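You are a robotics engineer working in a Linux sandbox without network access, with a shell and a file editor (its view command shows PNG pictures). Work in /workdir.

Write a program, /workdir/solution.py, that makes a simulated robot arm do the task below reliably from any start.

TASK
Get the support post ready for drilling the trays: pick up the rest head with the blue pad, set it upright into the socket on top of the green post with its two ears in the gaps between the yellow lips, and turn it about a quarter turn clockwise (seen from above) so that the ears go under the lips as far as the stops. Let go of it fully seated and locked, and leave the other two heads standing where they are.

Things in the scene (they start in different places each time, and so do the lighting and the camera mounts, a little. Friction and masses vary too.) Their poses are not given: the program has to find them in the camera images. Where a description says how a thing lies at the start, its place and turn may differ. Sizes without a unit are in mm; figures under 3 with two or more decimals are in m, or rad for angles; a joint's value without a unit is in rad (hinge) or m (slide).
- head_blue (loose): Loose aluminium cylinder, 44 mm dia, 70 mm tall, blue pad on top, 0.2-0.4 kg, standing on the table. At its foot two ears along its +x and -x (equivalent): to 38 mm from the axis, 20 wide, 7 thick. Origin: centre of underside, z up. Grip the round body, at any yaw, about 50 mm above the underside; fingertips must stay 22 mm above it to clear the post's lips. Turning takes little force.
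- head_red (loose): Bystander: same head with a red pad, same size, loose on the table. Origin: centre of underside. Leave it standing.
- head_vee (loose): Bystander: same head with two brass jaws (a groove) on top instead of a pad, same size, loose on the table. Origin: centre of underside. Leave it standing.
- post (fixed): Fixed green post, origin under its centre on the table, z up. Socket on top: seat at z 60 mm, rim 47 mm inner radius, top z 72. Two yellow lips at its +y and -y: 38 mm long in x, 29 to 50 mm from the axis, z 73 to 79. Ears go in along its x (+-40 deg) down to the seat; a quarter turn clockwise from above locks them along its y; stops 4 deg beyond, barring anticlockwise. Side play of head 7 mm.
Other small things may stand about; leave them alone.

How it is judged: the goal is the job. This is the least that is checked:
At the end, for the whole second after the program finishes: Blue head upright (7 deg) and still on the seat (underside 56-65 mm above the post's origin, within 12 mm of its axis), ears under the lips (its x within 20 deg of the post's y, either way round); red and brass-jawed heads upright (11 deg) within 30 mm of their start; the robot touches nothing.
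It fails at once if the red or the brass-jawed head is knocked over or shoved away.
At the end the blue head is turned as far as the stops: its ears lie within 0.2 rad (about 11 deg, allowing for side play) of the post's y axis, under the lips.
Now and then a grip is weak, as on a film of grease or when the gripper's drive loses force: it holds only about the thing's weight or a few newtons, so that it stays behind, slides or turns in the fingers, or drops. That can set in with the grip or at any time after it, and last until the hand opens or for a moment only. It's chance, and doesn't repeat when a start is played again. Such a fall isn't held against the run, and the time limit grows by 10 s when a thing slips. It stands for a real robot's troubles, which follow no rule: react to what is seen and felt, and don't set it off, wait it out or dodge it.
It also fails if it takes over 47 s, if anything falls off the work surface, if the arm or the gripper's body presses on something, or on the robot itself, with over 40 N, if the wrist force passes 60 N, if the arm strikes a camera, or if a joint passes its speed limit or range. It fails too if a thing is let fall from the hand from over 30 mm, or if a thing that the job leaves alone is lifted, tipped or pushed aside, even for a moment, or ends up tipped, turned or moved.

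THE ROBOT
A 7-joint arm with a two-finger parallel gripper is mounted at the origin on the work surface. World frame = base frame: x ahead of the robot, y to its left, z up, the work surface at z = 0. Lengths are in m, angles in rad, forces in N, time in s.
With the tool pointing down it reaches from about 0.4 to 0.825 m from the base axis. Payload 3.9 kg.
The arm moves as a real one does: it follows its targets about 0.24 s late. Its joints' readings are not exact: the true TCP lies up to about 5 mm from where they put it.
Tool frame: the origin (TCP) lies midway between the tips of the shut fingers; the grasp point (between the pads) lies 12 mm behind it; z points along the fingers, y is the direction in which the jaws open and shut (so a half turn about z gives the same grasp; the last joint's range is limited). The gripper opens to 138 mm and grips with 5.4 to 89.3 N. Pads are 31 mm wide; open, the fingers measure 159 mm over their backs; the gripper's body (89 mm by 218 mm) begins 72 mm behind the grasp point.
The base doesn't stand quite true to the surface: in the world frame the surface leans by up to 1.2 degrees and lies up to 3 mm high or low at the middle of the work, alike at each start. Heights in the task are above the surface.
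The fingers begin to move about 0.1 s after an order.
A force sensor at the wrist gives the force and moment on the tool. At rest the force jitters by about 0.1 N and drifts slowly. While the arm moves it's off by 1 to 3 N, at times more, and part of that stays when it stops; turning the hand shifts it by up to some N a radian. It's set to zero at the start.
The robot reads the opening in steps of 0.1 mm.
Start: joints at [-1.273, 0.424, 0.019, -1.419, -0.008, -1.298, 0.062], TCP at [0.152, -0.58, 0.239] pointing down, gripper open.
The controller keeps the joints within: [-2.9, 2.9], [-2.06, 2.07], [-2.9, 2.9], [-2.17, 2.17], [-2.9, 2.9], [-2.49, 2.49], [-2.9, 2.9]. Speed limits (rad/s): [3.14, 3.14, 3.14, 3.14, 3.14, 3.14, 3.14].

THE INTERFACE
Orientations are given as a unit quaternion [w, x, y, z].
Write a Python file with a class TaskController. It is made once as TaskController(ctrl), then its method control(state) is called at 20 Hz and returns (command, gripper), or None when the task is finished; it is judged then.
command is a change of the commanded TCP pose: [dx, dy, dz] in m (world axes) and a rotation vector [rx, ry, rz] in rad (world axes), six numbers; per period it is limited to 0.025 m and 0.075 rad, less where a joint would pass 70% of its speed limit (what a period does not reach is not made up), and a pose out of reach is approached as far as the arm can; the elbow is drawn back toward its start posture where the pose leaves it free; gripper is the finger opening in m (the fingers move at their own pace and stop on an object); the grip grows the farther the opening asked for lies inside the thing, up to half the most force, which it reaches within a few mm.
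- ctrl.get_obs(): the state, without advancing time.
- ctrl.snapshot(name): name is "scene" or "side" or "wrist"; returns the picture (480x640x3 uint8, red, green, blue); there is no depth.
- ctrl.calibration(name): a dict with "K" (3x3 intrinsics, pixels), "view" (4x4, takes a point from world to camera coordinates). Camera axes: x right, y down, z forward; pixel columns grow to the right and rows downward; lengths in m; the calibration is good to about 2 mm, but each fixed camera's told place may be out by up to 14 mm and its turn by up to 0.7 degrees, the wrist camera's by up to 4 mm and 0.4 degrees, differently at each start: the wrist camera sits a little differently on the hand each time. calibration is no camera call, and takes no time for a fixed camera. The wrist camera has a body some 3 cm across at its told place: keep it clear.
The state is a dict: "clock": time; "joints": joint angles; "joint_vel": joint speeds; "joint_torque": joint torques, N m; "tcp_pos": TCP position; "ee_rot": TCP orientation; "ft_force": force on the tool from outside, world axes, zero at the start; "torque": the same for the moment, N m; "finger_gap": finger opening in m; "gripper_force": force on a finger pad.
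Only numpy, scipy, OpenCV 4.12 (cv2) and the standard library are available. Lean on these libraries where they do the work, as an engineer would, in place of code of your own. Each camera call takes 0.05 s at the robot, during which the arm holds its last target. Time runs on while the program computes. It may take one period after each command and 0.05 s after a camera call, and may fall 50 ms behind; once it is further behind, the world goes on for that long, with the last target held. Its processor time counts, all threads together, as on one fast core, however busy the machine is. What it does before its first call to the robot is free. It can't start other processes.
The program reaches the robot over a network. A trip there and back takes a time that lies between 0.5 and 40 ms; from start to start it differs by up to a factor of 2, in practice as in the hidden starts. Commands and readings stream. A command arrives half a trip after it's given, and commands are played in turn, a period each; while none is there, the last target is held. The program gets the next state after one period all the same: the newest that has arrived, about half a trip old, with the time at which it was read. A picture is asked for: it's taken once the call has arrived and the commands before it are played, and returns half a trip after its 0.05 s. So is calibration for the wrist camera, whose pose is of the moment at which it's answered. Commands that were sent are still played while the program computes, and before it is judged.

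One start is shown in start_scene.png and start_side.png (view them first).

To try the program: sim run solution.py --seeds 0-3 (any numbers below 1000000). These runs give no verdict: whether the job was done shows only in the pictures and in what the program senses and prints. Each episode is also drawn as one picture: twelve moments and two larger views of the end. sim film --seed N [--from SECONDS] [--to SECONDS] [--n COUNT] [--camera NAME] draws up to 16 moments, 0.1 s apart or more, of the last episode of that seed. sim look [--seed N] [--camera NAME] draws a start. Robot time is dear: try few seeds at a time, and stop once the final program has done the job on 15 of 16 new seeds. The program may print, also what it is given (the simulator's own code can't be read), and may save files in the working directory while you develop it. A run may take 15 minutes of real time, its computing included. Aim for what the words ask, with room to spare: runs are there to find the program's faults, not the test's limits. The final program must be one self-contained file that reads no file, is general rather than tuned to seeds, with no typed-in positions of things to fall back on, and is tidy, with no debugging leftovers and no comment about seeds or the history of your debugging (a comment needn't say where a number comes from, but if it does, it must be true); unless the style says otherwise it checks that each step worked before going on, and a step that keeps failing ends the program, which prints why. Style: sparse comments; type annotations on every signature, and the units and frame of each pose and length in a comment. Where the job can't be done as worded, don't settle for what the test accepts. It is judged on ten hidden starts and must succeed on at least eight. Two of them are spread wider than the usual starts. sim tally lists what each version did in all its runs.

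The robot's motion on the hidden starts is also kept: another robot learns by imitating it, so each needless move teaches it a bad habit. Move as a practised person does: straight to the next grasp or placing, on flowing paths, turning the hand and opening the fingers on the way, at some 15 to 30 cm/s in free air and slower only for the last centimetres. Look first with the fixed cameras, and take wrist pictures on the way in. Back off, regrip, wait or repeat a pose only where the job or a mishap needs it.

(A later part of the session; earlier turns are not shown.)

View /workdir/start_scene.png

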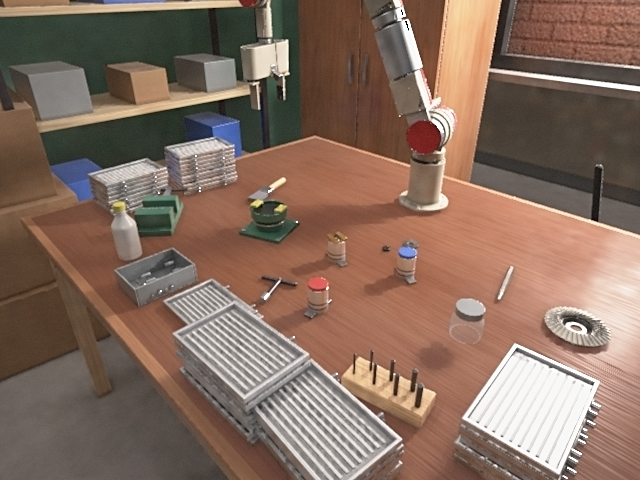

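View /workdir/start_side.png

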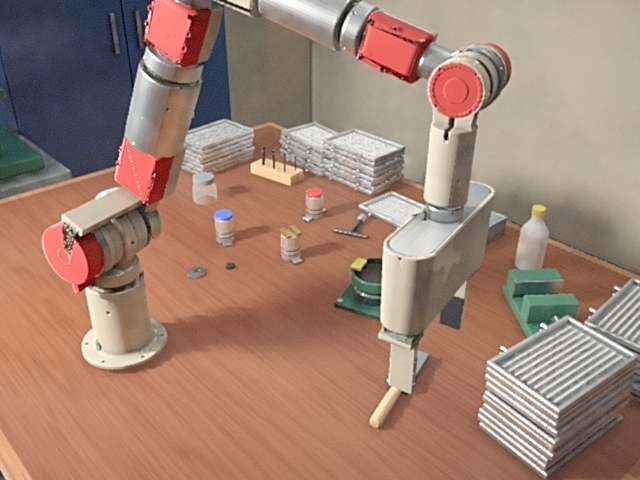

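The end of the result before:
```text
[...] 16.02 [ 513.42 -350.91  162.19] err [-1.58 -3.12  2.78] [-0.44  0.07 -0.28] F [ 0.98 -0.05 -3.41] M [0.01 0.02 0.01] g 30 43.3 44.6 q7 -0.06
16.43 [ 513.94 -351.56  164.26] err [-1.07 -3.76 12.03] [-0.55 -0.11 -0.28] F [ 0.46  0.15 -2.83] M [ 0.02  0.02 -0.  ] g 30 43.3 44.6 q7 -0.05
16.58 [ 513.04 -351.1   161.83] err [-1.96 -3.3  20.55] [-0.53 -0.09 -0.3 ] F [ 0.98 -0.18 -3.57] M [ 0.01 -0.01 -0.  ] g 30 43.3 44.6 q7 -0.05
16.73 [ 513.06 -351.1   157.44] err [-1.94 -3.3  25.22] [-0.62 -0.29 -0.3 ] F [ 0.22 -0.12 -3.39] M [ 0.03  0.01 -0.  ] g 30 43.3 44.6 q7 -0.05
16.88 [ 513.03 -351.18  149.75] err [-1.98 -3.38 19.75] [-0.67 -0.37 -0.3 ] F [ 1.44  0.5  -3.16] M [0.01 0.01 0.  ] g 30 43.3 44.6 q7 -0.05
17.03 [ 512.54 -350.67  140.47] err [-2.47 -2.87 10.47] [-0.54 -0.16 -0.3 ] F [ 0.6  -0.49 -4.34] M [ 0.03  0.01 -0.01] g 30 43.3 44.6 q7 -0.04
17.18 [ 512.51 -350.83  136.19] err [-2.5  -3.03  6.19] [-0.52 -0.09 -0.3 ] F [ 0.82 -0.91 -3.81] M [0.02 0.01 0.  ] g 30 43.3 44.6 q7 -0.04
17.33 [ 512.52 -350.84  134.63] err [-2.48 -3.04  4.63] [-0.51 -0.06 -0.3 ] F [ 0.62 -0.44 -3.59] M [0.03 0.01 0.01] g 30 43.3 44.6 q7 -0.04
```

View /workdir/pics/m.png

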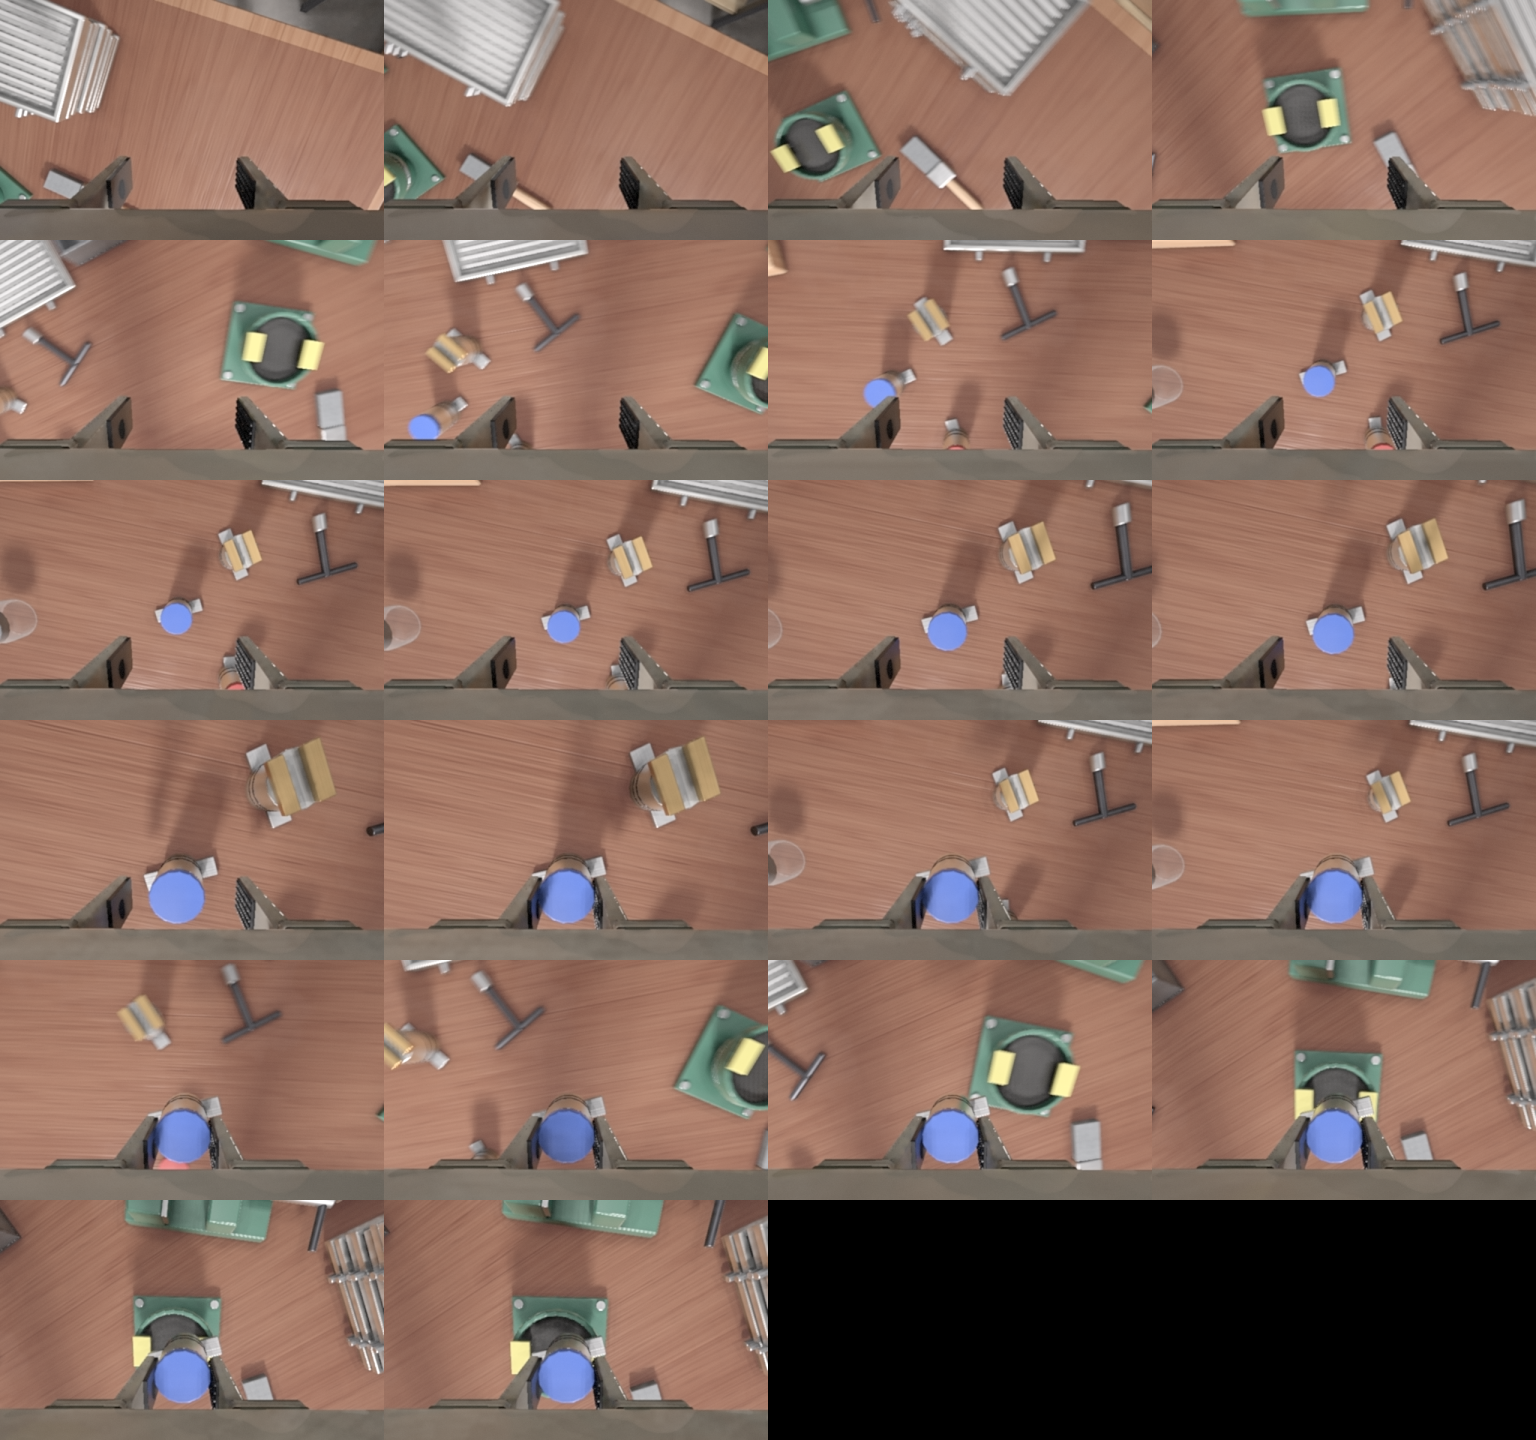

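```bash
cd /workdir; cat > dev/e.py <<'E'
import pickle,sys,cv2,numpy as np
from scipy.spatial.transform import Rotation as R, Slerp
np.set_printoptions(precision=2,suppress=True,linewidth=200)
def P(st):
    T=np.eye(4); T[:3,:3]=R.from_quat(st['ee_rot'],scalar_first=True).as_matrix(); T[:3,3]=st['tcp_pos']; return T
def back(K,T,uv,z):
    d=T[:3,:3]@np.linalg.solve(K,[uv[0],uv[1],1]); return T[:3,3]+d*(z-T[2,3])/d[2]
t=[]
for f in ('data/ex_1802.pkl','data/ex_3572.pkl'):
    d=pickle.load(open(f,'rb'))
    S={s['clock']:s for s in [l[0] for l in d['log']]+[p[k] for p in d['pics'] for k in('t0','t1','t2')]}
    ts=sorted(S); pos=np.array([S[t]['tcp_pos'] for t in ts]); sl=Slerp(ts,R.from_quat([S[t]['ee_rot'] for t in ts],scalar_first=True))
    X=None
    for p in d['pics']:
        if p['n']!='wrist': continue
        if p['tag'] in('grip','hover2','pre'): t.append(cv2.resize(p['im'][130:370,190:430,::-1],None,fx=2,fy=2,interpolation=cv2.INTER_CUBIC))
        if p['tag'] in('grip','hover','above'): X=np.linalg.inv(P(p['t2']))@np.linalg.inv(p['cal']['view']); print(X[:3,3]*1e3, X[2,:3]*100)
    for p in d['pics']:
        if p['n']!='wrist': continue
        m=cv2.inRange(cv2.cvtColor(p['im'],cv2.COLOR_RGB2HSV),(22,60,100),(38,255,255))
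        n,l,s,c=cv2.connectedComponentsWithStats(m); k=[i for i in range(1,n) if s[i,4]>600]
        if len(k)!=2: continue
        o=[]
        for dt in (-.075,-.05,-.025,0):
            tt=p['t1']['clock']+dt; T=np.eye(4); T[:3,:3]=sl(tt).as_matrix(); T[:3,3]=[np.interp(tt,ts,pos[:,i]) for i in range(3)]
            q=[back(p['cal']['K'],T@X,c[i],.077) for i in k]; o.append((q[0]+q[1])[:2]*500)
        print(p['tag'],s[k,4],*o,np.linalg.norm(q[0]-q[1])*1e3)
cv2.imwrite('pics/m.png',np.vstack([np.hstack(t[:3]),np.hstack(t[3:])]))
E
python3 dev/e.py
```

View /workdir/pics/m.png

```text
[  68.41    7.34 -179.02] [ -0.04 -23.33  97.24]
[  68.41    7.36 -179.04] [ -0.04 -23.33  97.24]
[  68.41    7.35 -179.02] [ -0.04 -23.33  97.24]
out [1179 1098] [ 473.29 -238.04] [ 476.41 -231.27] [ 479.54 -224.49] [ 482.69 -217.7 ] 78.65840802837734
out [844 652] [ 478.86 -242.82] [ 482.84 -236.2 ] [ 486.82 -229.55] [ 490.81 -222.86] 76.80408365525926
carry [1736 1556] [ 481.74 -226.28] [ 477.63 -232.77] [ 473.53 -239.24] [ 469.43 -245.68] 78.64564855576117
carry [1714 1547] [ 479.95 -226.96] [ 477.22 -232.26] [ 474.49 -237.54] [ 471.76 -242.82] 78.87871231817923
carry [1620 1559] [ 478.77 -228.17] [ 477.87 -229.59] [ 476.96 -231.02] [ 476.06 -232.45] 78.65573318288324
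hover [1599 1572] [ 477.01 -231.02] [ 477.1  -231.05] [ 477.18 -231.08] [ 477.27 -231.11] 78.77176220849661
hover2 [1979 1749] [ 477.78 -231.87] [ 477.77 -231.87] [ 477.77 -231.88] [ 477.76 -231.89] 78.5391829724695
[  68.4     7.36 -179.  ] [ -0.04 -23.34  97.24]
[  68.41    7.37 -179.02] [ -0.04 -23.33  97.24]
[  68.37    7.32 -179.03] [ -0.04 -23.33  97.24]
out [1441 1231] [ 509.07 -338.54] [ 514.23 -331.45] [ 519.36 -324.4 ] [ 524.46 -317.37] 77.97632099340137
out [1482 1419] [ 509.46 -337.57] [ 514.15 -329.28] [ 518.83 -321.  ] [ 523.5  -312.72] 76.46825190679564
out [1664 1528] [ 509.16 -339.24] [ 513.34 -331.26] [ 517.51 -323.25] [ 521.69 -315.21] 78.68755397874446
carry [2030 1875] [ 511.24 -335.79] [ 509.83 -342.69] [ 508.41 -349.58] [ 507.   -356.46] 78.95450231547296
```

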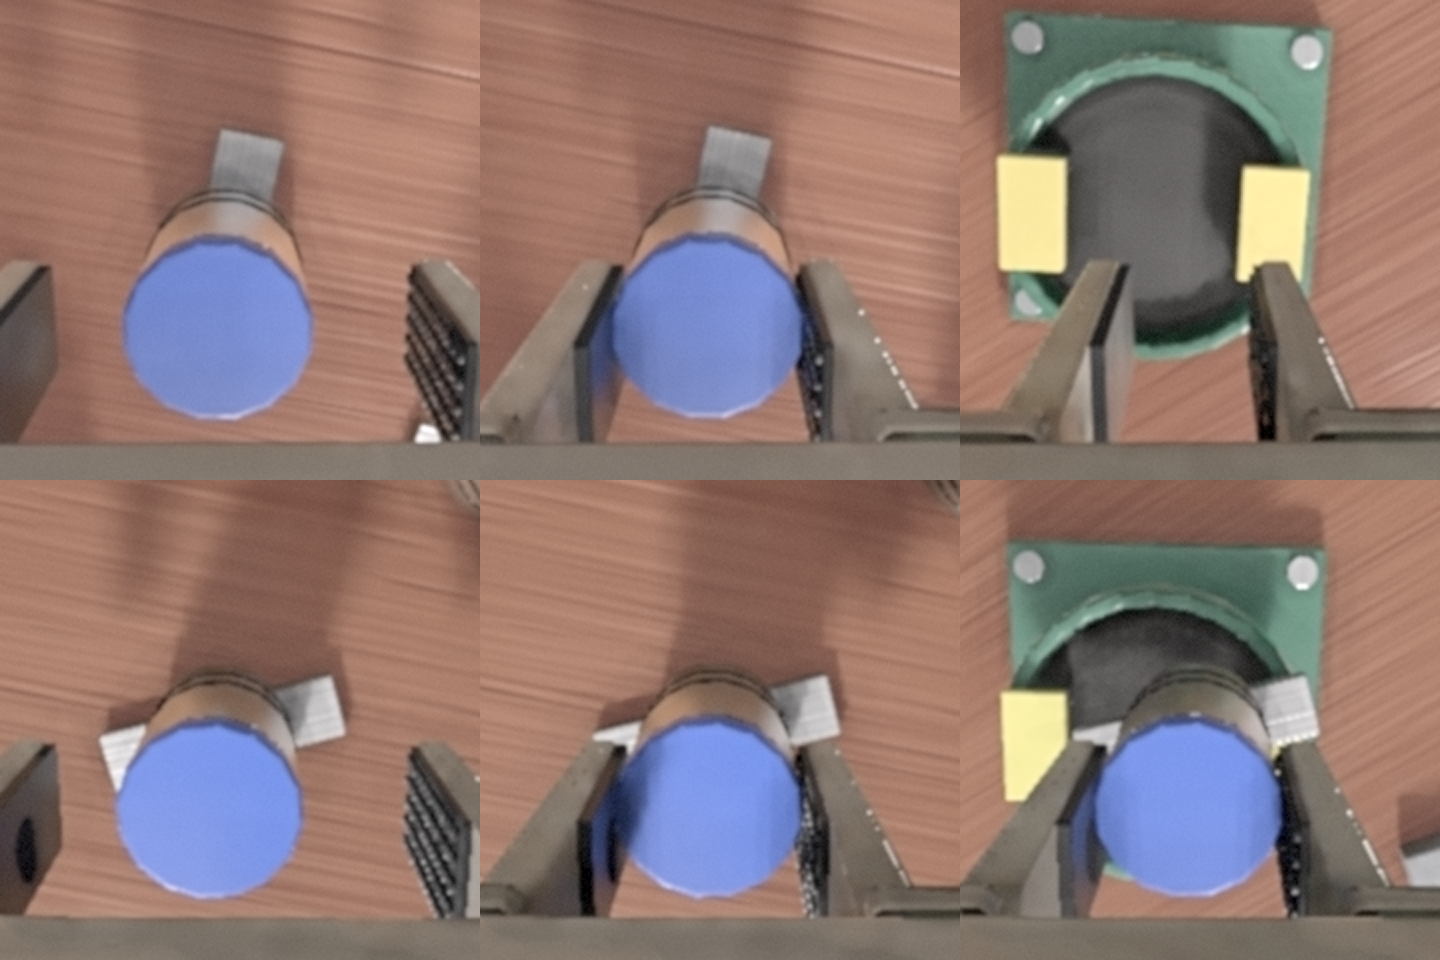

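```bash
cd /workdir; cat > solution.py <<'E'
"""Lock the blue rest head into the bayonet socket of the green post.

Units are m, rad, s, N and N m; frames are the world frame unless a comment says otherwise.
A hand pose is [x, y, z, yaw, pitch]: the grasp point, the heading of the tool's x axis and
the turn about the jaw axis (0 with the fingers pointing down).
"""
from __future__ import annotations

from collections.abc import Callable, Generator
from dataclasses import dataclass
from itertools import combinations, product
from typing import Any

import cv2
import numpy as np
from scipy.ndimage import gaussian_filter1d, map_coordinates
from scipy.optimize import least_squares
from scipy.spatial.transform import Rotation, Slerp

Array = np.ndarray
Steps = Generator[None, None, Any]
Colour = Callable[[Array], Array]

# Head, m, from the centre of its underside.
HEAD_RADIUS, HEAD_HEIGHT, PAD_THICKNESS = 0.022, 0.070, 0.004
EAR_REACH, EAR_HALF_WIDTH, EAR_TOP = 0.038, 0.010, 0.007
GRIP_HEIGHT = 0.050
# Post, m, from its origin.
SEAT, LIP_BOTTOM, LIP_TOP = 0.060, 0.073, 0.079
LIP_INNER, LIP_OUTER, LIP_HALF_LENGTH = 0.029, 0.050, 0.019
LOCK_TURN = np.radians(94)
# Robot, m: the first commanded TCP (world), the TCP's lead on the grasp point, finger openings.
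START_TCP = np.array([0.152, -0.58, 0.239])
TIP_LEAD = 0.012
OPEN, SHUT, EMPTY = 0.076, 0.030, 0.038
TRAVEL_HEIGHT = 0.168  # m, grasp point: a held head clears the other heads and the lips
MIN_RADIUS = 0.50  # m from the base axis, midway through a long sweep
WRIST_RANGE = 2.55  # rad, hand yaw either side of the arm's heading
SPEED, TURN_SPEED = 0.27, 1.2  # m/s, rad/s
PERIOD, SHUTTER_DELAY = 0.05, 0.052  # s
UP = np.array([0.0, 0.0, 1.0])


class Abort(Exception):
    """The job cannot go on."""


class Mishap(Exception):
    """A step went wrong; the head has to be found and taken afresh."""


def wrap(angle: Any, period: float = 2 * np.pi) -> Any:
    return (angle + period / 2) % period - period / 2


def heading(vector: Array) -> float:
    return float(np.arctan2(vector[1], vector[0]))


def about_z(yaw: float) -> Array:
    c, s = np.cos(yaw), np.sin(yaw)
    return np.array([[c, -s, 0.0], [s, c, 0.0], [0.0, 0.0, 1.0]])


def box(xs: Any, ys: Any, zs: Any) -> Array:
    return np.array(list(product(xs, ys, zs)))


def ring(count: int) -> Array:
    angles = np.linspace(0, 2 * np.pi, count, endpoint=False)
    return np.c_[np.cos(angles), np.sin(angles), np.zeros(count)]


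def transform(matrix: Array, points: Array) -> Array:
    return points @ matrix[:3, :3].T + matrix[:3, 3]


def rigid(rotation: Rotation, position: Array) -> Array:
    matrix = np.eye(4)
    matrix[:3, :3], matrix[:3, 3] = rotation.as_matrix(), position
    return matrix


def tool_frame(state: dict) -> Array:
    """Tool (origin at the TCP) to world, m."""
    return rigid(Rotation.from_quat(state["ee_rot"], scalar_first=True), state["tcp_pos"])


def hand_rotation(pose: Array) -> Rotation:
    return Rotation.from_euler("ZYX", [pose[3], pose[4], np.pi])


@dataclass
class Placement:
    """An upright head or the post: origin (m, world) and heading of its x axis (rad)."""

    origin: Array
    yaw: float

    def place(self, points: Array) -> Array:
        return points @ about_z(self.yaw).T + self.origin


# ---------------------------------------------------------------- vision


def blue(rgb: Array) -> Array:
    return rgb[..., 2] - np.maximum(rgb[..., 0], rgb[..., 1])


def green(rgb: Array) -> Array:
    return rgb[..., 1] - np.maximum(rgb[..., 0], 0.9 * rgb[..., 2])


def yellow(rgb: Array) -> Array:
    r, g, b = rgb[..., 0], rgb[..., 1], rgb[..., 2]
    return np.minimum(2 * g - r - b, r - b)


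def silver(rgb: Array) -> Array:
    return 2 * rgb.min(axis=-1) - rgb.max(axis=-1)


@dataclass
class View:
    """A picture, with camera-to-world and tool-to-world transforms (m) of its moment."""

    image: Array
    intrinsics: Array
    camera: Array
    tool: Array
    finger_gap: float

    def project(self, points: Array) -> Array:
        rays = (points - self.camera[:3, 3]) @ self.camera[:3, :3] @ self.intrinsics.T
        return rays[..., :2] / np.maximum(rays[..., 2:], 1e-3)

    def ray(self, pixel: Any) -> Array:
        """World direction through a pixel, per metre of camera depth."""
        return self.camera[:3, :3] @ np.linalg.solve(self.intrinsics, [*pixel, 1.0])

    def on_level(self, pixel: Any, height: float) -> Array:
        ray = self.ray(pixel)
        return self.camera[:3, 3] + ray * (height - self.camera[2, 3]) / min(ray[2], -1e-6)

    def pixel_size(self, point: Array) -> float:
        """Metres per pixel at a world point."""
        return float((point - self.camera[:3, 3]) @ self.camera[:3, 2] / self.intrinsics[0, 0])

    def sample(self, colour: Colour, points: Array) -> Array:
        where = np.moveaxis(self.project(points)[..., ::-1], -1, 0)
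        channels = [map_coordinates(self.image[..., i], where, float, order=1) for i in range(3)]
        return colour(np.stack(channels, axis=-1))

    def mask(self, colour: Colour, share: float) -> Array:
        """Pixels whose colour score passes a share of their brightness."""
        planes = np.stack(cv2.split(self.image)).astype(np.float32)
        return (colour(np.moveaxis(planes, 0, -1)) > share * (planes.max(axis=0) + 25)).astype(np.uint8)

    def visible(self, points: Array, solids: list[Array]) -> Array:
        """Which points are in the picture and not behind one of the convex solids."""
        clear = np.pad(np.ones(self.image.shape[:2], np.uint8)[1:-1, 1:-1], 1)
        for solid in solids:
            cv2.fillConvexPoly(clear, cv2.convexHull(self.project(solid).round().astype(np.int32)), 0)
        pixels = np.clip(self.project(points).round(), 0, np.array(clear.shape[::-1]) - 1).astype(int)
        return clear[pixels[..., 1], pixels[..., 0]] > 0

    def hand_solids(self) -> list[Array]:
        """The fingers and the gripper's body as the wrist camera sees them; tool frame, m."""
        half = self.finger_gap / 2
        solids = [box((-0.018, 0.018), (s * (half - 0.002), s * (half + 0.015)), (-0.07, 0.002)) for s in (1, -1)]
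        solids.append(box((-0.045, 0.015), (-0.11, 0.11), (-0.075,)))
        return [transform(self.tool, solid) for solid in solids]


def body_solid(origin: Array, margin: float = 0.0015) -> Array:
    rim = ring(24) * (HEAD_RADIUS + margin) + origin
    return np.vstack([rim + UP * EAR_TOP, rim + UP * HEAD_HEIGHT])


def head_solids(head: Placement) -> list[Array]:
    reach, width = EAR_REACH + 0.003, EAR_HALF_WIDTH + 0.004
    return [body_solid(head.origin), head.place(box((-reach, reach), (-width, width), (0, EAR_TOP)))]


def lip_solids(post: Placement) -> list[Array]:
    length = LIP_HALF_LENGTH + 0.001
    return [post.place(box((-length, length), (s * LIP_INNER, s * LIP_OUTER), (LIP_BOTTOM, LIP_TOP))) for s in (1, -1)]


def fit_outline(
    view: View,
    colour: Colour,
    points: Array,
    normals: Array,
    guess: Placement,
    spread: Array,
    solids: list[Array],
) -> tuple[Placement, float]:
    """Fit a coloured outline (object frame, m, outward normals) to the picture's edges.

    spread is the doubt in the guess's x, y, z (m) and yaw (rad). Also returns the share of the
    outline that was matched.
    """

    def moved(change: Array) -> Placement:
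        return Placement(guess.origin + change[:3] * spread[:3], guess.yaw + change[3] * spread[3])

    change, matched = np.zeros(4), 0.0
    for reach in (0.008, 0.003):
        offsets = np.arange(-reach, reach + 1e-6, 0.0005)
        lines = moved(change).place(points[:, None] + normals[:, None] * offsets[:, None])
        drop = -gaussian_filter1d(view.sample(colour, lines), 1.5, axis=1, order=1, mode="nearest")
        drop *= view.visible(lines, solids)
        peak = drop.max(axis=1)
        good = peak > max(0.35 * np.percentile(peak, 90), 1.0)
        if good.sum() < 8:
            return guess, 0.0
        weights = np.maximum(drop[good] - 0.6 * peak[good, None], 0)
        edges = view.project(np.einsum("nk,nkd->nd", weights / weights.sum(axis=1, keepdims=True), lines[good]))
        along = np.cross(UP, normals[good]) * 0.001
        tangents = view.project(moved(change).place(points[good] + along)) - view.project(
            moved(change).place(points[good])
        )
        across = tangents[:, ::-1] * [1, -1] / np.linalg.norm(tangents, axis=1, keepdims=True)

        def residuals(trial: Array) -> Array:
            return np.r_[((view.project(moved(trial).place(points[good])) - edges) * across).sum(axis=1), trial]

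        result = least_squares(residuals, change, loss="soft_l1", f_scale=0.7, xtol=1e-3, ftol=1e-3, max_nfev=15)
        change = result.x
        matched = float((np.abs(result.fun[:-4]) < 1.5).sum() / len(points))
    return moved(change), matched


def spot_pad(view: View, height: float) -> Array | None:
    """The blue patch of about the pad's size within reach, put at a given height."""
    _, _, stats, centres = cv2.connectedComponentsWithStats(view.mask(blue, 0.08))
    found = []
    for (_, _, width, tall, area), centre in zip(stats[1:], centres[1:]):
        if area < 12:
            continue
        point = view.on_level(centre, height)
        size = max(width, tall) * view.pixel_size(point)
        if 0.3 < np.hypot(*point[:2]) < 0.9 and point[0] > 0.15 and 0.022 < size < 0.075:
            found.append((area * view.pixel_size(point) ** 2, point))
    return max(found, key=lambda item: item[0])[1] if found else None


def measure_head(view: View) -> Array | None:
    """Origin of the upright blue head, from the round pad in a wrist picture."""
    inside = cv2.distanceTransform(view.mask(blue, 0.12), cv2.DIST_L2, 5)
    _, radius, _, centre = cv2.minMaxLoc(inside)
    if radius < 12:
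        return None
    top = view.camera[:3, 3] + view.ray(centre) * view.intrinsics[0, 0] * HEAD_RADIUS / radius
    normals = ring(48)
    outline = normals * HEAD_RADIUS + UP * HEAD_HEIGHT
    outline[normals @ (view.camera[:3, 3] - top) > HEAD_RADIUS, 2] -= PAD_THICKNESS / 2
    guess = Placement(top - UP * HEAD_HEIGHT, 0.0)
    head, matched = fit_outline(view, blue, outline, normals, guess, np.array([0.02, 0.02, 0.05, 0.0]), [])
    return head.origin if matched > 0.7 else None


EAR_YAWS = np.radians(np.arange(-90, 90, 2.0))


def ear_contrast(view: View, origin: Array, solids: list[Array]) -> Array:
    """For each of EAR_YAWS, how much more silvery the ears would be than what flanks them."""
    radii = np.outer((1, -1), np.linspace(HEAD_RADIUS + 0.002, EAR_REACH - 0.002, 6)).ravel()
    sides = np.array([-8, -5, -2, 2, 5, 8, -16, -14, -12, 12, 14, 16]) * 0.001
    pattern = box(radii, sides, (EAR_TOP,))
    points = origin + np.stack([pattern @ about_z(yaw).T for yaw in EAR_YAWS])
    values = view.sample(silver, points)
    seen = view.visible(points, solids + [body_solid(origin)])
    on_ear = np.abs(pattern[:, 1]) < EAR_HALF_WIDTH
    counts = [(seen & part).sum(axis=1) for part in (on_ear, ~on_ear)]
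    means = [(values * (seen & part)).sum(axis=1) / np.maximum(n, 1) for part, n in zip((on_ear, ~on_ear), counts)]
    return (means[0] - means[1]) * np.minimum(np.minimum(*counts) / 20, 1)


def measure_ears(view: View, origin: Array, solids: list[Array]) -> float | None:
    """Heading of the ears (rad, up to a half turn), if they can be made out in a wrist picture."""
    contrast = ear_contrast(view, origin, solids + view.hand_solids())
    return float(EAR_YAWS[contrast.argmax()]) if contrast.max() > 20 else None


def spot_post(view: View) -> Placement | None:
    """Find two yellow patches, the lips' distance apart, with green all round them."""
    for share in (0.15, 0.07):
        _, _, stats, centres = cv2.connectedComponentsWithStats(view.mask(yellow, share))
        lips = []
        for area, centre in zip(stats[1:, cv2.CC_STAT_AREA], centres[1:]):
            if area >= 6:
                point = view.on_level(centre, (LIP_TOP + LIP_BOTTOM) / 2)
                if np.hypot(*point[:2]) < 0.9 and 1e-4 < area * view.pixel_size(point) ** 2 < 1.6e-3:
                    lips.append(point)
        found = []
        for a, b in combinations(lips, 2):
            if abs(np.linalg.norm(a - b) - LIP_INNER - LIP_OUTER) < 0.016:
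                post = Placement(np.r_[(a + b)[:2] / 2, 0.0], wrap(heading(a - b) + np.pi / 2, np.pi))
                around = post.place(np.vstack([ring(24) * 0.052 + UP * z for z in (0.01, 0.06)]))
                found.append((np.mean(view.sample(green, around) > 3), post))
        if found and (best := max(found, key=lambda item: item[0]))[0] > 0.25:
            return best[1]
    return None


def measure_post(view: View, guess: Placement, spread: Array, solids: list[Array]) -> Placement | None:
    """Fit the lips' top edges in a wrist picture; spread as in fit_outline."""
    xs = np.linspace(-LIP_HALF_LENGTH + 0.003, LIP_HALF_LENGTH - 0.003, 10)
    ys = np.linspace(LIP_INNER + 0.003, LIP_OUTER - 0.003, 6)
    edges = [(x, y, 0, n) for x in xs for y, n in ((LIP_INNER, -1), (LIP_OUTER, 1))]
    edges += [(n * LIP_HALF_LENGTH, y, n, 0) for y in ys for n in (1, -1)]
    both = np.vstack([edges, np.negative(edges)])
    points, normals = np.insert(both[:, :2], 2, LIP_TOP, axis=1), np.insert(both[:, 2:], 2, 0, axis=1)
    post, matched = fit_outline(view, yellow, points, normals, guess, spread, solids + view.hand_solids())
    return post if matched > 0.25 else None


# ---------------------------------------------------------------- motion


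@dataclass
class Stroke:
    """A smooth change of the hand pose. Strokes overlap in time and add up to a flowing path."""

    start: float
    duration: float
    change: Array
    bow: Array  # sideways offset at mid-stroke

    def progress(self, now: float) -> float:
        ramp = min(0.6, self.duration / 2)

        def run_up(t: float) -> float:
            t = max(t, 0.0)
            return t - ramp / 2 if t > ramp else t / 2 - ramp / (2 * np.pi) * np.sin(np.pi * t / ramp)

        cruise = self.duration - ramp
        return (run_up(now - self.start) - run_up(now - self.start - cruise)) / cruise

    def offset(self, now: float) -> Array:
        done = self.progress(now)
        return self.change * done + self.bow * 4 * done * (1 - done)


def stroke_time(distance: float, turn: float = 0.0, speed: float = SPEED) -> float:
    cruise = max(distance / speed, abs(turn) / TURN_SPEED)
    return cruise + 0.6 if cruise > 0.6 else max(2 * np.sqrt(0.6 * cruise), 0.3)


class Arm:
    """Streams the hand's path to the robot and keeps its readings."""

    def __init__(self, ctrl: Any) -> None:
        self.ctrl = ctrl
        self.calibration = {name: ctrl.calibration(name) for name in ("scene", "side", "wrist")}
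        self.state = ctrl.get_obs()
        self.history = [self.state]
        tool = tool_frame(self.state)
        self.mount = np.linalg.inv(self.calibration["wrist"]["view"] @ tool)  # camera to tool
        self.base = np.r_[START_TCP + UP * TIP_LEAD, heading(tool[:3, 0]), 0.0]
        self.sent = self.base.copy()
        self.strokes: list[Stroke] = []
        self.now = self.state["clock"]
        self.opening = OPEN

    def read(self, state: dict) -> None:
        self.state = state
        if state["clock"] > self.history[-1]["clock"]:
            self.history = self.history[-9:] + [state]

    def command(self) -> tuple[Array, float]:
        # Time lost to a picture is made up gradually while the hand is under way.
        behind = self.state["clock"] - self.now
        self.now += np.clip(behind, PERIOD, 1.25 * PERIOD) if self.strokes else max(behind, PERIOD)
        step = self.base + sum(stroke.offset(self.now) for stroke in self.strokes) - self.sent
        step /= max(1.0, np.linalg.norm(step[:3]) / 0.022, np.linalg.norm(step[3:]) / 0.07)
        before, after = hand_rotation(self.sent), hand_rotation(self.sent + step)
        self.sent = self.sent + step
        if self.time_left() <= 0:
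            self.base, self.strokes = self.goal, []
        shift = step[:3] + TIP_LEAD * (after.apply(UP) - before.apply(UP))
        return np.r_[shift, (after * before.inv()).as_rotvec()], self.opening

    @property
    def goal(self) -> Array:
        return self.base + sum(stroke.change for stroke in self.strokes)

    @property
    def pose(self) -> Array:
        """The measured hand pose."""
        tool = tool_frame(self.state)
        yaw = self.sent[3] + wrap(heading(tool[:3, 1]) + np.pi / 2 - self.sent[3])
        return np.r_[tool[:3, 3] - TIP_LEAD * tool[:3, 2], yaw, np.arcsin(-tool[2, 0])]

    def time_left(self) -> float:
        return max((stroke.start + stroke.duration - self.now for stroke in self.strokes), default=0.0)

    def go(
        self,
        duration: float,
        xy: Array | None = None,
        z: float | None = None,
        yaw: float | None = None,
        pitch: float | None = None,
        delay: float = 0.0,
    ) -> None:
        """Add a stroke that takes the goal to the given values, bowing clear of the robot's base."""
        old, new = self.goal, self.goal
        for index, value in ((slice(0, 2), xy), (2, z), (3, yaw), (4, pitch)):
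            if value is not None:
                new[index] = value
        bow = np.zeros(5)
        if np.linalg.norm((new - old)[:2]) > 0.3:
            middle = (old + new)[:2] / 2
            bow[:2] = middle * max(MIN_RADIUS / np.linalg.norm(middle) - 1, 0)
        self.strokes.append(Stroke(self.now + delay, duration, new - old, bow))

    def halt(self) -> None:
        self.base, self.strokes = self.sent.copy(), []

    def look(self, name: str) -> View:
        image = self.ctrl.snapshot(name)
        self.read(self.ctrl.get_obs())
        calibration = self.calibration[name]
        if name != "wrist":
            camera, tool = np.linalg.inv(calibration["view"]), tool_frame(self.state)
        else:
            times = [state["clock"] for state in self.history]
            moment = max(times[-1] - SHUTTER_DELAY, times[0])
            turns = Rotation.from_quat([state["ee_rot"] for state in self.history], scalar_first=True)
            places = np.transpose([state["tcp_pos"] for state in self.history])
            tool = rigid(Slerp(times, turns)(moment), np.array([np.interp(moment, times, axis) for axis in places]))
            camera = tool @ self.mount
        return View(image, calibration["K"], camera, tool, self.state["finger_gap"])

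    def load(self, count: int = 1) -> Array:
        """Force and moment on the tool, averaged over the last readings."""
        return np.mean([np.r_[state["ft_force"], state["torque"]] for state in self.history[-count:]], axis=0)


# ---------------------------------------------------------------- the job


def hand_yaw(wanted: float, near: float, place: Array, spare: float = 0.0) -> float:
    """Of the yaws equal to wanted up to half turns, the one closest to near that the wrist can
    reach at a place, with some clockwise turn to spare."""
    options = heading(place) + wrap(wanted - heading(place), np.pi) + np.pi * np.array([-1, 0, 1])
    twist = options - heading(place)
    excess = np.maximum(np.maximum(twist, spare - twist) - WRIST_RANGE, 0)
    return float(options[np.argmin(np.abs(options - near) + 100 * excess)])


class TaskController:
    def __init__(self, ctrl: Any) -> None:
        self.arm = Arm(ctrl)
        self.post: Placement | None = None
        self.post_measured = False
        self.held = np.zeros(3)  # the head's origin in the tool frame, m
        self.ear_angle = 0.0  # the ears' heading less the hand's, rad
        self.steps = self.job()

    def control(self, state: dict) -> tuple[Array, float] | None:
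        self.arm.read(state)
        try:
            next(self.steps)
        except StopIteration:
            return None
        except Abort as reason:
            print(f"Giving up: {reason}")
            return None
        return self.arm.command()

    def job(self) -> Steps:
        head = self.survey()
        for _ in range(5):
            try:
                if not self.in_socket(head.origin):
                    yield from self.pick(head)
                    yield from self.carry()
                    yield from self.seat()
                else:
                    yield from self.pick(head)
                yield from self.lock()
                yield from self.withdraw()
                print("The blue head is seated and locked.")
                return
            except Mishap as mishap:
                print(f"At {self.arm.state['clock']:.1f} s: {mishap}")
                head = yield from self.recover()
        raise Abort("too many mishaps")

    def until(self, done: Callable[[], bool], timeout: float, holding: bool = False) -> Steps:
        deadline = self.arm.state["clock"] + timeout
        while not done() and self.arm.state["clock"] < deadline:
            yield
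            if holding:
                self.check_hold()
        return done()

    def check_hold(self) -> None:
        if self.arm.state["finger_gap"] < EMPTY:
            raise Mishap("the head slipped out of the fingers")

    def off_goal(self) -> float:
        """Horizontal distance of the hand from its goal, m."""
        return float(np.linalg.norm((self.arm.pose - self.arm.goal)[:2]))

    def in_socket(self, origin: Array) -> bool:
        if self.post is None:
            return False
        offset = origin - self.post.origin
        return bool(np.linalg.norm(offset[:2]) < 0.012 and abs(offset[2] - SEAT) < 0.007)

    def survey(self) -> Placement:
        """Rough places of the blue head and the post, from the fixed cameras."""
        origins, contrast = [], np.zeros(len(EAR_YAWS))
        for name in ("scene", "side"):
            view = self.arm.look(name)
            self.post = self.post or spot_post(view)
            pad = spot_pad(view, HEAD_HEIGHT - PAD_THICKNESS / 2)
            if pad is not None:
                origins.append(np.r_[pad[:2], 0.0])
                contrast += ear_contrast(view, origins[-1], [])
        if not origins:
            raise Abort("no blue head in sight")
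        return Placement(np.mean(origins, axis=0), float(EAR_YAWS[contrast.argmax()]))

    def grasp_yaw(self, head: Placement) -> float:
        """The hand yaw that takes least turning and keeps an ear in the wrist camera's view."""
        best = (np.inf, heading(head.origin))
        for skew, half_turns in product(np.radians(np.arange(-30, 31, 10)), (-1, 0, 1)):
            twist = wrap(head.yaw - heading(head.origin), np.pi) + skew + half_turns * np.pi
            yaw = heading(head.origin) + twist
            cost = abs(yaw - self.arm.goal[3]) / 2 + abs(twist) / 2 + abs(skew) / 2
            if self.post is not None:
                cost += abs(self.entry_yaw(-skew, yaw) - yaw)
            if abs(twist) < WRIST_RANGE:
                best = min(best, (cost, yaw))
        return best[1]

    def entry_yaw(self, ear_angle: float, near: float) -> float:
        return hand_yaw(self.post.yaw - ear_angle, near, self.post.origin, LOCK_TURN + 0.2)

    def sight_post(self) -> None:
        """Measure the post from a wrist picture that shows both lips."""
        view = self.arm.look("wrist")
        guess = spot_post(view)
        post = guess and measure_post(view, guess, np.array([0.01, 0.01, 0.004, 0.2]), [])
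        if post:
            self.post, self.post_measured = post, True

    def post_in_view(self) -> bool:
        tool = tool_frame(self.arm.state)
        view = View(np.empty((480, 640)), self.arm.calibration["wrist"]["K"], tool @ self.arm.mount, tool, OPEN)
        around = self.post.place(box((-0.03, 0, 0.03), (-0.06, -0.03, 0.03, 0.06), (LIP_TOP,)))
        near = np.linalg.norm((self.post.origin - view.camera[:3, 3])[:2]) < 0.16
        return bool(near and view.visible(around, view.hand_solids()).all())

    def pick(self, head: Placement) -> Steps:
        arm = self.arm
        yaw = self.grasp_yaw(head)
        distance = np.linalg.norm(head.origin[:2] - arm.goal[:2])
        duration = stroke_time(distance * 1.03, yaw - arm.goal[3])
        arm.go(duration, xy=head.origin[:2], yaw=yaw)
        if distance > 0.03:
            arm.go(duration, z=TRAVEL_HEIGHT)
        next_look = 0.0
        while arm.time_left() > 0.3:
            yield
            if self.post and not self.post_measured and arm.now > next_look and self.post_in_view():
                self.sight_post()
                next_look = arm.now + 0.3

        # The fingertips stay above the head until it has been measured from close by.
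        arm.go(0.8, z=head.origin[2] + HEAD_HEIGHT + 0.04)
        yield from self.until(lambda: self.off_goal() < 0.03, 1.0)
        for _ in range(4):
            view = arm.look("wrist")
            origin = measure_head(view)
            if origin is not None:
                break
            yield from self.until(lambda: False, 0.15)
        else:
            raise Mishap("the head is not standing where it was expected")
        origin = view.on_level(view.project(origin + UP * HEAD_HEIGHT), head.origin[2] + HEAD_HEIGHT) - UP * HEAD_HEIGHT
        correction = stroke_time(np.linalg.norm(origin[:2] - arm.goal[:2]))
        arm.go(correction, xy=origin[:2])
        arm.go(1.0, z=origin[2] + GRIP_HEIGHT, delay=max(correction - 0.35, 0.0))

        yield from self.until(lambda: arm.pose[2] < origin[2] + HEAD_HEIGHT + 0.035, 2.0)
        view = arm.look("wrist")
        closer = measure_head(view)
        if closer is None:
            raise Mishap("lost sight of the head")
        ears = measure_ears(view, closer, [])
        self.ear_angle = wrap((head.yaw if ears is None else ears) - yaw, np.pi)
        arm.go(0.4, xy=closer[:2], z=closer[2] + GRIP_HEIGHT)
        free = arm.load(4)
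        yield from self.until(lambda: arm.pose[2] < arm.goal[2] + 0.005 or arm.load()[2] - free[2] > 10, 2.0)
        if arm.load()[2] - free[2] > 10:
            raise Mishap("the fingers met something on the way down")
        yield from self.close()
        self.held = transform(np.linalg.inv(tool_frame(arm.state)), closer)
        self.held[1] = 0.0

    def close(self) -> Steps:
        self.arm.opening = SHUT
        gripped = yield from self.until(
            lambda: self.arm.state["gripper_force"] > 5 and self.arm.state["finger_gap"] < 0.048, 0.8, holding=True
        )
        if not gripped:
            raise Mishap("the fingers did not close on the head")

    def check_held(self, view: View) -> Placement:
        """Update how the head sits in the fingers; returns where it is in the picture."""
        origin = measure_head(view)
        if origin is None:
            origin = transform(view.tool, self.held)
        self.held = transform(np.linalg.inv(view.tool), origin)
        yaw = heading(view.tool[:3, 0])
        ears = measure_ears(view, origin, [])
        if ears is not None:
            self.ear_angle = wrap(ears - yaw, np.pi)
        return Placement(origin, yaw + self.ear_angle)

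    def hand_over(self, point: Array, yaw: float) -> Array:
        """The grasp point that puts the held head's origin at a point."""
        return point - hand_rotation(np.r_[point, yaw, 0.0]).apply(self.held + UP * TIP_LEAD)

    def carry(self) -> Steps:
        arm = self.arm
        if self.post is None:
            self.post = spot_post(arm.look("side")) or spot_post(arm.look("scene"))
        if self.post is None:
            raise Abort("no post in sight")
        arm.go(1.0, z=TRAVEL_HEIGHT)
        yield from self.until(lambda: arm.time_left() < 0.4, 1.0, holding=True)
        yaw = self.entry_yaw(self.ear_angle, arm.goal[3])
        over = self.hand_over(self.post.origin, yaw)
        arm.go(stroke_time(np.linalg.norm((over - arm.goal[:3])[:2]), yaw - arm.goal[3]), xy=over[:2], yaw=yaw)
        yield from self.until(lambda: arm.time_left() < 0.1 and self.off_goal() < 0.02, 6.0, holding=True)

    def aim(self) -> None:
        """Measure head and post in one wrist picture and steer the head over the socket."""
        arm = self.arm
        view = arm.look("wrist")
        head = self.check_held(view)
        spread = np.array([0.004, 0.004, 0.001, 0.03] if self.post_measured else [0.02, 0.02, 0.003, 0.2])
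        post = measure_post(view, self.post, spread, head_solids(head))
        if post:
            self.post, self.post_measured = post, True
        yaw = arm.goal[3]
        if abs(wrap(self.post.yaw - self.ear_angle - yaw, np.pi)) > 0.1:
            yaw = self.entry_yaw(self.ear_angle, yaw)
        over = self.hand_over(self.post.origin + UP * (LIP_TOP + 0.006), yaw)
        arm.go(max(stroke_time(np.linalg.norm((over - arm.goal[:3])[:2]), yaw - arm.goal[3]), 0.7), over[:2], over[2], yaw)

    def seat(self) -> Steps:
        arm = self.arm
        for _ in range(3):
            self.aim()
            yield from self.until(lambda: arm.time_left() < 0.2, 4.0, holding=True)
            yield from self.until(lambda: self.off_goal() < 0.003, 0.8, holding=True)
            level = self.hand_over(self.post.origin + UP * SEAT, arm.goal[3])[2]
            free = arm.load(6)
            while arm.load()[2] - free[2] < 4.5 and arm.pose[2] > level - 0.007 and arm.goal[2] > level - 0.02:
                arm.base[2] -= PERIOD * (0.035 if arm.goal[2] > level + 0.003 else 0.012)
                yield
                self.check_hold()
            arm.halt()
            arm.base[2] = arm.pose[2]
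            yield
            view = arm.look("wrist")
            if self.in_socket(self.check_held(view).origin):
                return
            print("The head did not go down to the seat; aiming again.")
            arm.go(0.7, z=level + 0.055)
            yield from self.until(lambda: arm.pose[2] > arm.goal[2] - 0.005, 1.5, holding=True)
        raise Abort("the head will not go into the socket")

    def lock(self) -> Steps:
        arm = self.arm
        left = -wrap(self.post.yaw - np.pi / 4 - arm.goal[3] - self.ear_angle, np.pi) + LOCK_TURN - np.pi / 4
        stop = arm.goal[3] - left
        free = arm.load(2)
        arm.go(stroke_time(0.0, left - 0.2), yaw=stop + 0.2)
        while arm.load()[5] - free[5] < 0.3 and arm.pose[3] > stop - 0.25:
            if arm.time_left() < 0.3:
                arm.base[3] -= 0.3 * PERIOD
            push = arm.load()[:3] - free[:3]
            arm.base[:3] += PERIOD * 0.001 * (push - np.clip(push, -7, 7))
            yield
            self.check_hold()
        arm.halt()
        arm.base[3] = arm.pose[3]
        print("lock", np.degrees(arm.pose[3] - stop), arm.load() - free)

    def withdraw(self) -> Steps:
        arm = self.arm
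        arm.opening = OPEN
        yield from self.until(lambda: arm.state["finger_gap"] > 0.05, 1.0)
        arm.go(0.9, z=arm.goal[2] + 0.08)
        yield from self.until(lambda: arm.pose[2] > arm.goal[2] - 0.01, 2.0)
        view = arm.look("wrist")
        origin = measure_head(view)
        if origin is None or not self.in_socket(origin):
            raise Mishap("the head is not on the seat")

    def recover(self) -> Steps:
        arm = self.arm
        arm.halt()
        arm.opening = OPEN
        arm.go(0.6, z=max(arm.goal[2], 0.14))
        yield from self.until(lambda: False, 0.8)
        view = arm.look("wrist")
        origin = measure_head(view)
        if origin is None:
            return self.survey()
        return Placement(origin, measure_ears(view, origin, []) or 0.0)
E
cat > dev/tail.py <<'E'

# ---- development wrapper
import pickle as _pk, os as _os, time as _time, sys as _sys
np.set_printoptions(precision=1,suppress=True,linewidth=200)
_TC=TaskController; _PICS=[]; _ARM=[]; _OUT=[]
def _f(r):
    if isinstance(r,Placement): return f"{r.origin*1e3} {np.degrees(r.yaw):.1f}"
    if isinstance(r,np.ndarray): return str(r*1e3)
    if isinstance(r,float): return f"{np.degrees(r):.1f}"
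    if isinstance(r,tuple): return f"match {r[1]:.2f}"
    return str(r)
def _wrap(n):
    g=globals()[n]
    def h(*a,**k):
        r=g(*a,**k); ex=''
        if n=='measure_head' and r is not None: ex=' tool '+_f(transform(np.linalg.inv(a[0].tool),r))
        if n=='ear_contrast': print(f"      contrast {r.max():.0f} at {np.degrees(EAR_YAWS[r.argmax()]):.0f}"); return r
        print(f"  {_ARM[0].state['clock']:.2f} #{len(_PICS)-1} {n} {_f(r)}{ex}"); return r
    globals()[n]=h
for _n in ('spot_pad','spot_post','measure_head','measure_ears','measure_post','ear_contrast'): _wrap(_n)
_look=Arm.look
def _l(self,name):
    v=_look(self,name); _PICS.append(dict(n=name,t=self.state['clock'],tag=_sys._getframe(1).f_code.co_name,v=dict(v.__dict__))); return v
Arm.look=_l
class TaskController(_TC):
    def __init__(s,c):
        super().__init__(c); s.log=[]; _ARM.append(s.arm); s.id=int(_time.time()*1000)%10**8; print('id',s.id)
    def dump(s): _pk.dump(dict(log=s.log,pics=_PICS),open(f'/workdir/data/r{s.id}.pkl','wb'))
    def hook(s,r): return r
    def control(s,st):
        try: r=super().control(st)
        except Exception: s.dump(); raise
        g=s.steps; names=[]
        while g is not None and g.gi_frame is not None: names.append(g.gi_code.co_name); g=g.gi_yieldfrom
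        s.log.append((st,s.arm.sent.copy(),s.arm.pose,s.arm.opening,'/'.join(names[1:])))
        if r is None or len(s.log)%400==0: s.dump()
        return r and s.hook(r)
E
cat > dev/go.sh <<'E'
#!/bin/bash
cd /workdir; cat solution.py dev/tail.py $2 > dev/run.py; sim run dev/run.py --seeds $1
E
chmod +x dev/go.sh
cat > dev/log.py <<'E'
import pickle,sys,numpy as np
np.set_printoptions(precision=1,suppress=True,linewidth=200)
d=pickle.load(open(f'data/r{sys.argv[1]}.pkl','rb')); a,b,k=float(sys.argv[2]),float(sys.argv[3]),int(sys.argv[4])
S=np.array([1e3,1e3,1e3,57.3,57.3]); prev=None
for st,sent,pose,g,n in d['log'][::k]:
    v=0 if prev is None else np.linalg.norm(st['tcp_pos']-prev['tcp_pos'])/max(st['clock']-prev['clock'],1e-3); prev=st
    if a<=st['clock']<=b: print(f"{st['clock']:.2f}",(pose*S)[:4],f'v{v*100:.0f}','e',((pose-sent)*S)[:4],'F',st['ft_force'],f"Mz {st['torque'][2]:.2f} g {st['finger_gap']*1e3:.1f} {st['gripper_force']:.0f} q7 {st['joints'][6]:.2f}",n)
E
cat > dev/pics.py <<'E'
import pickle,sys,cv2,numpy as np
t=[]
for a in sys.argv[1:]:
  d=pickle.load(open(f'data/r{a}.pkl','rb'))
  for i,p in enumerate(d['pics']):
    if p['n']!='wrist': continue
    im=p['v']['image'][:360,80:560,::-1].copy(); cv2.putText(im,f"{i} {p['tag']} {p['t']:.1f}",(5,25),0,.8,(255,255,255),2); t.append(cv2.resize(im,None,fx=.6,fy=.6,interpolation=cv2.INTER_AREA))
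while len(t)%6: t.append(t[0]*0)
cv2.imwrite('pics/m.png',np.vstack([np.hstack(t[i:i+6]) for i in range(0,len(t),6)]))
E
cat > dev/off.py <<'E'
import sys; sys.path.insert(0,'/workdir')
from solution import *
import solution as S, pickle, time
np.set_printoptions(precision=1,suppress=True,linewidth=200)
for f in ('data/ex_1802.pkl','data/ex_3572.pkl'):
    d=pickle.load(open(f,'rb')); X=None; post=None
    for p in d['pics']:
        if p['tag']=='grip': X=np.linalg.inv(p['cal']['view']@tool_frame(p['t2']))
    for p in d['pics']:
        T=tool_frame(p['t1']); cam=np.linalg.inv(p['cal']['view']) if p['n']!='wrist' else T@X
        v=View(p['im'],p['cal']['K'],cam,T,p['t1']['finger_gap']); t0=time.process_time()
        g=spot_post(v); s=f"{p['n']} {p['tag']}"
        if g: s+=f" spot {g.origin*1e3} {np.degrees(g.yaw):.0f}"
        if p['n']=='wrist':
            o=measure_head(v)
            if o is not None:
                c=ear_contrast(v,o,v.hand_solids()); s+=f" head {o*1e3} tool {transform(np.linalg.inv(T),o)*1e3} ears {np.degrees(EAR_YAWS[c.argmax()]):.0f} {c.max():.0f}"
            if g or (post and 'hover' in p['tag']):
                q=measure_post(v,g or post,np.array([.01,.01,.004,.2]),[] if o is None else [body_solid(o)])
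                if q: post=q; s+=f" post {q.origin*1e3} {np.degrees(q.yaw):.1f}"
        else:
            o=spot_pad(v,.068)
            if o is not None: c=ear_contrast(v,np.r_[o[:2],0],[]); s+=f" pad {o*1e3} ears {np.degrees(EAR_YAWS[c.argmax()]):.0f} {c.max():.0f}"
        print(s,f"{(time.process_time()-t0)*1e3:.0f}ms")
        if p['tag']=='hover2':
            im=p['im'][...,::-1].copy()
            for so in v.hand_solids(): cv2.polylines(im,[cv2.convexHull(v.project(so).astype(np.int32))],True,(0,255,0))
            cv2.imwrite('pics/m.png',im)
E
python3 dev/off.py
```

View /workdir/pics/m.png

```text
scene start spot [ 460.6 -245.6    0. ] -33 pad [563.7 134.6  68. ] ears -2 56 15ms
side start spot [ 680.  -479.7    0. ] -38 pad [555.4 123.2  68. ] ears -2 64 14ms
wrist out 9ms
wrist out 8ms
wrist out 9ms
wrist out spot [ 483.3 -217.9    0. ] -41 12ms
wrist out spot [ 483.  -216.6    0. ] -32 post [ 484.3 -217.1    3.5] -31.9 11ms
wrist out spot [ 492.3 -222.3    0. ] -32 head [574.9 152.1   3.2] tool [ -35.  -216.3  181.5] ears 0 94 post [ 480.9 -225.   -11.6] -31.4 21ms
wrist out spot [ 528.  -151.6    0. ] -26 head [573.9 152.4  -4.4] tool [  2.1 -99.2 182.6] ears 0 106 post [ 529.8 -148.3    2. ] -31.6 23ms
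wrist out head [574.2 145.6  -5.4] tool [ 11.7 -19.6 181.9] ears -2 99 18ms
wrist above head [575.4 140.9  -5.6] tool [ 13.   -7.6 178.9] ears -2 104 18ms
wrist down head [577.3 141.1 -11. ] tool [  4.9  -4.3 168.1] ears -2 100 18ms
wrist down head [575.6 140.1 -10. ] tool [  2.1  -2.3 121.2] ears -2 101 18ms
wrist low head [574.7 138.7  -6.6] tool [  1.4  -2.  109.6] ears -2 98 18ms
wrist pre head [575.4 138.7  -6. ] tool [ 0.8 -0.6 47.9] ears -2 101 18ms
wrist grip head [576.4 136.2  -5.9] tool [ 1.8  1.7 47. ] ears -2 102 18ms
wrist lift head [574.2 137.   -6. ] tool [ -1.6   0.  169.2] ears -4 94 18ms
scene lift spot [ 460.6 -244.8    0. ] -32 pad [563.1 131.3  68. ] ears -4 59 11ms
side lift spot [ 465.1 -239.2    0. ] -31 pad [554.1 119.6  68. ] ears 76 57 11ms
wrist carry head [570.8 132.   -6.9] tool [ -0.7 -11.  172.4] ears -4 96 17ms
wrist carry head [573.5 126.7  -5.2] tool [ 25.2 -85.7 168.9] ears -4 113 18ms
wrist carry spot [ 470.1 -245.2    0. ] -35 head [576.  119.4   2. ] tool [  19.2 -199.3  160.3] ears -4 107 post [ 473.3 -239.4    9.4] -34.8 20ms
wrist carry spot [ 472.4 -242.3    0. ] -35 post [ 473.6 -241.3    6.5] -34.6 12ms
wrist carry spot [ 476.2 -232.4    0. ] -33 post [ 477.4 -235.     9.7] -33.3 13ms
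wrist hover spot [ 477.8 -231.2    0. ] -33 post [ 478.6 -232.3    4.6] -32.9 12ms
scene hover spot [ 461.  -244.6    0. ] -33 pad [563.6 131.6  68. ] ears -4 59 11ms
side hover spot [ 464.9 -239.2    0. ] -31 pad [554.3 120.1  68. ] ears 76 57 10ms
wrist hover2 spot [ 478.2 -232.     0. ] -31 post [ 478.1 -233.7    7. ] -33.0 13ms
scene start pad [519.6 177.   68. ] ears -64 91 15ms
side start pad [528.9 204.2  68. ] ears -66 57 13ms
wrist out 9ms
wrist out spot [ 469.3 -384.7    0. ] -30 post [ 497.6 -358.   -44.1] -36.2 16ms
wrist out spot [ 524.6 -318.     0. ] -30 post [ 515.7 -330.6   19.9] -30.6 12ms
wrist out spot [ 523.4 -313.1    0. ] -30 post [ 523.  -316.4   16.6] -30.3 11ms
wrist out spot [ 521.9 -314.8    0. ] -31 post [ 526.4 -307.7   19.1] -30.5 12ms
wrist out head [512.4 202.7  -6.5] tool [ -77.8 -214.2  191.3] ears -64 127 18ms
wrist out 14ms
wrist out head [515.2 189.1  -7.4] tool [ -3.7 -23.5 181.9] ears -64 137 18ms
wrist above head [517.6 183.9  -8.6] tool [ -0.4 -10.6 182.8] ears -64 136 17ms
wrist down head [515.5 183.2 -14.1] tool [ -9.4  -5.4 171.2] ears -64 136 18ms
wrist down head [516.6 183.5 -12.9] tool [ -1.4  -3.8 124.6] ears -64 139 18ms
wrist low head [516.9 180.8  -9.7] tool [ -0.5  -1.2 112.9] ears -64 141 18ms
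wrist pre head [516.7 183.   -9.3] tool [-0.7 -2.6 51.1] ears -64 144 17ms
wrist grip head [518.4 178.5  -8.9] tool [ 0.2  1.7 50.1] ears -66 124 18ms
wrist lift head [518.5 179.1 112.7] tool [ 0.   1.7 50.5] ears -66 103 18ms
scene lift pad [342.   -5.8  68. ] ears -22 33 14ms
side lift spot [ 533.9 -321.8    0. ] -28 pad [697.2 433.3  68. ] ears 8 40 11ms
wrist carry head [521.1 159.  115.1] tool [-0.9  1.9 50.9] ears -68 103 18ms
wrist carry head [518.7  43.3 113.6] tool [-0.1  1.8 50.6] ears -76 107 19ms
wrist carry head [ 512.9 -108.2  114.5] tool [ 0.4  2.  50.1] ears -90 111 18ms
wrist carry spot [ 507.4 -356.1    0. ] -34 head [ 511.4 -251.8  114.4] tool [ 0.1  2.  50.3] ears 88 81 post [ 510.  -352.4   13.2] -34.1 20ms
wrist carry spot [ 510.7 -351.7    0. ] -30 head [ 508.3 -347.3  113. ] tool [-0.3  1.6 50.7] ears 74 106 post [ 508.5 -348.5    8.6] -33.6 21ms
wrist hover head [ 512.6 -353.1  111.1] tool [-0.   1.8 50.8] ears 74 123 26ms
scene hover 12ms
side hover spot [ 732.7 -457.4    0. ] -45 pad [ 692.9 -206.5   68. ] ears 30 29 15ms
wrist hover2 head [ 511.5 -352.7   83.3] tool [-0.1  1.8 50.7] ears 74 126 25ms
```

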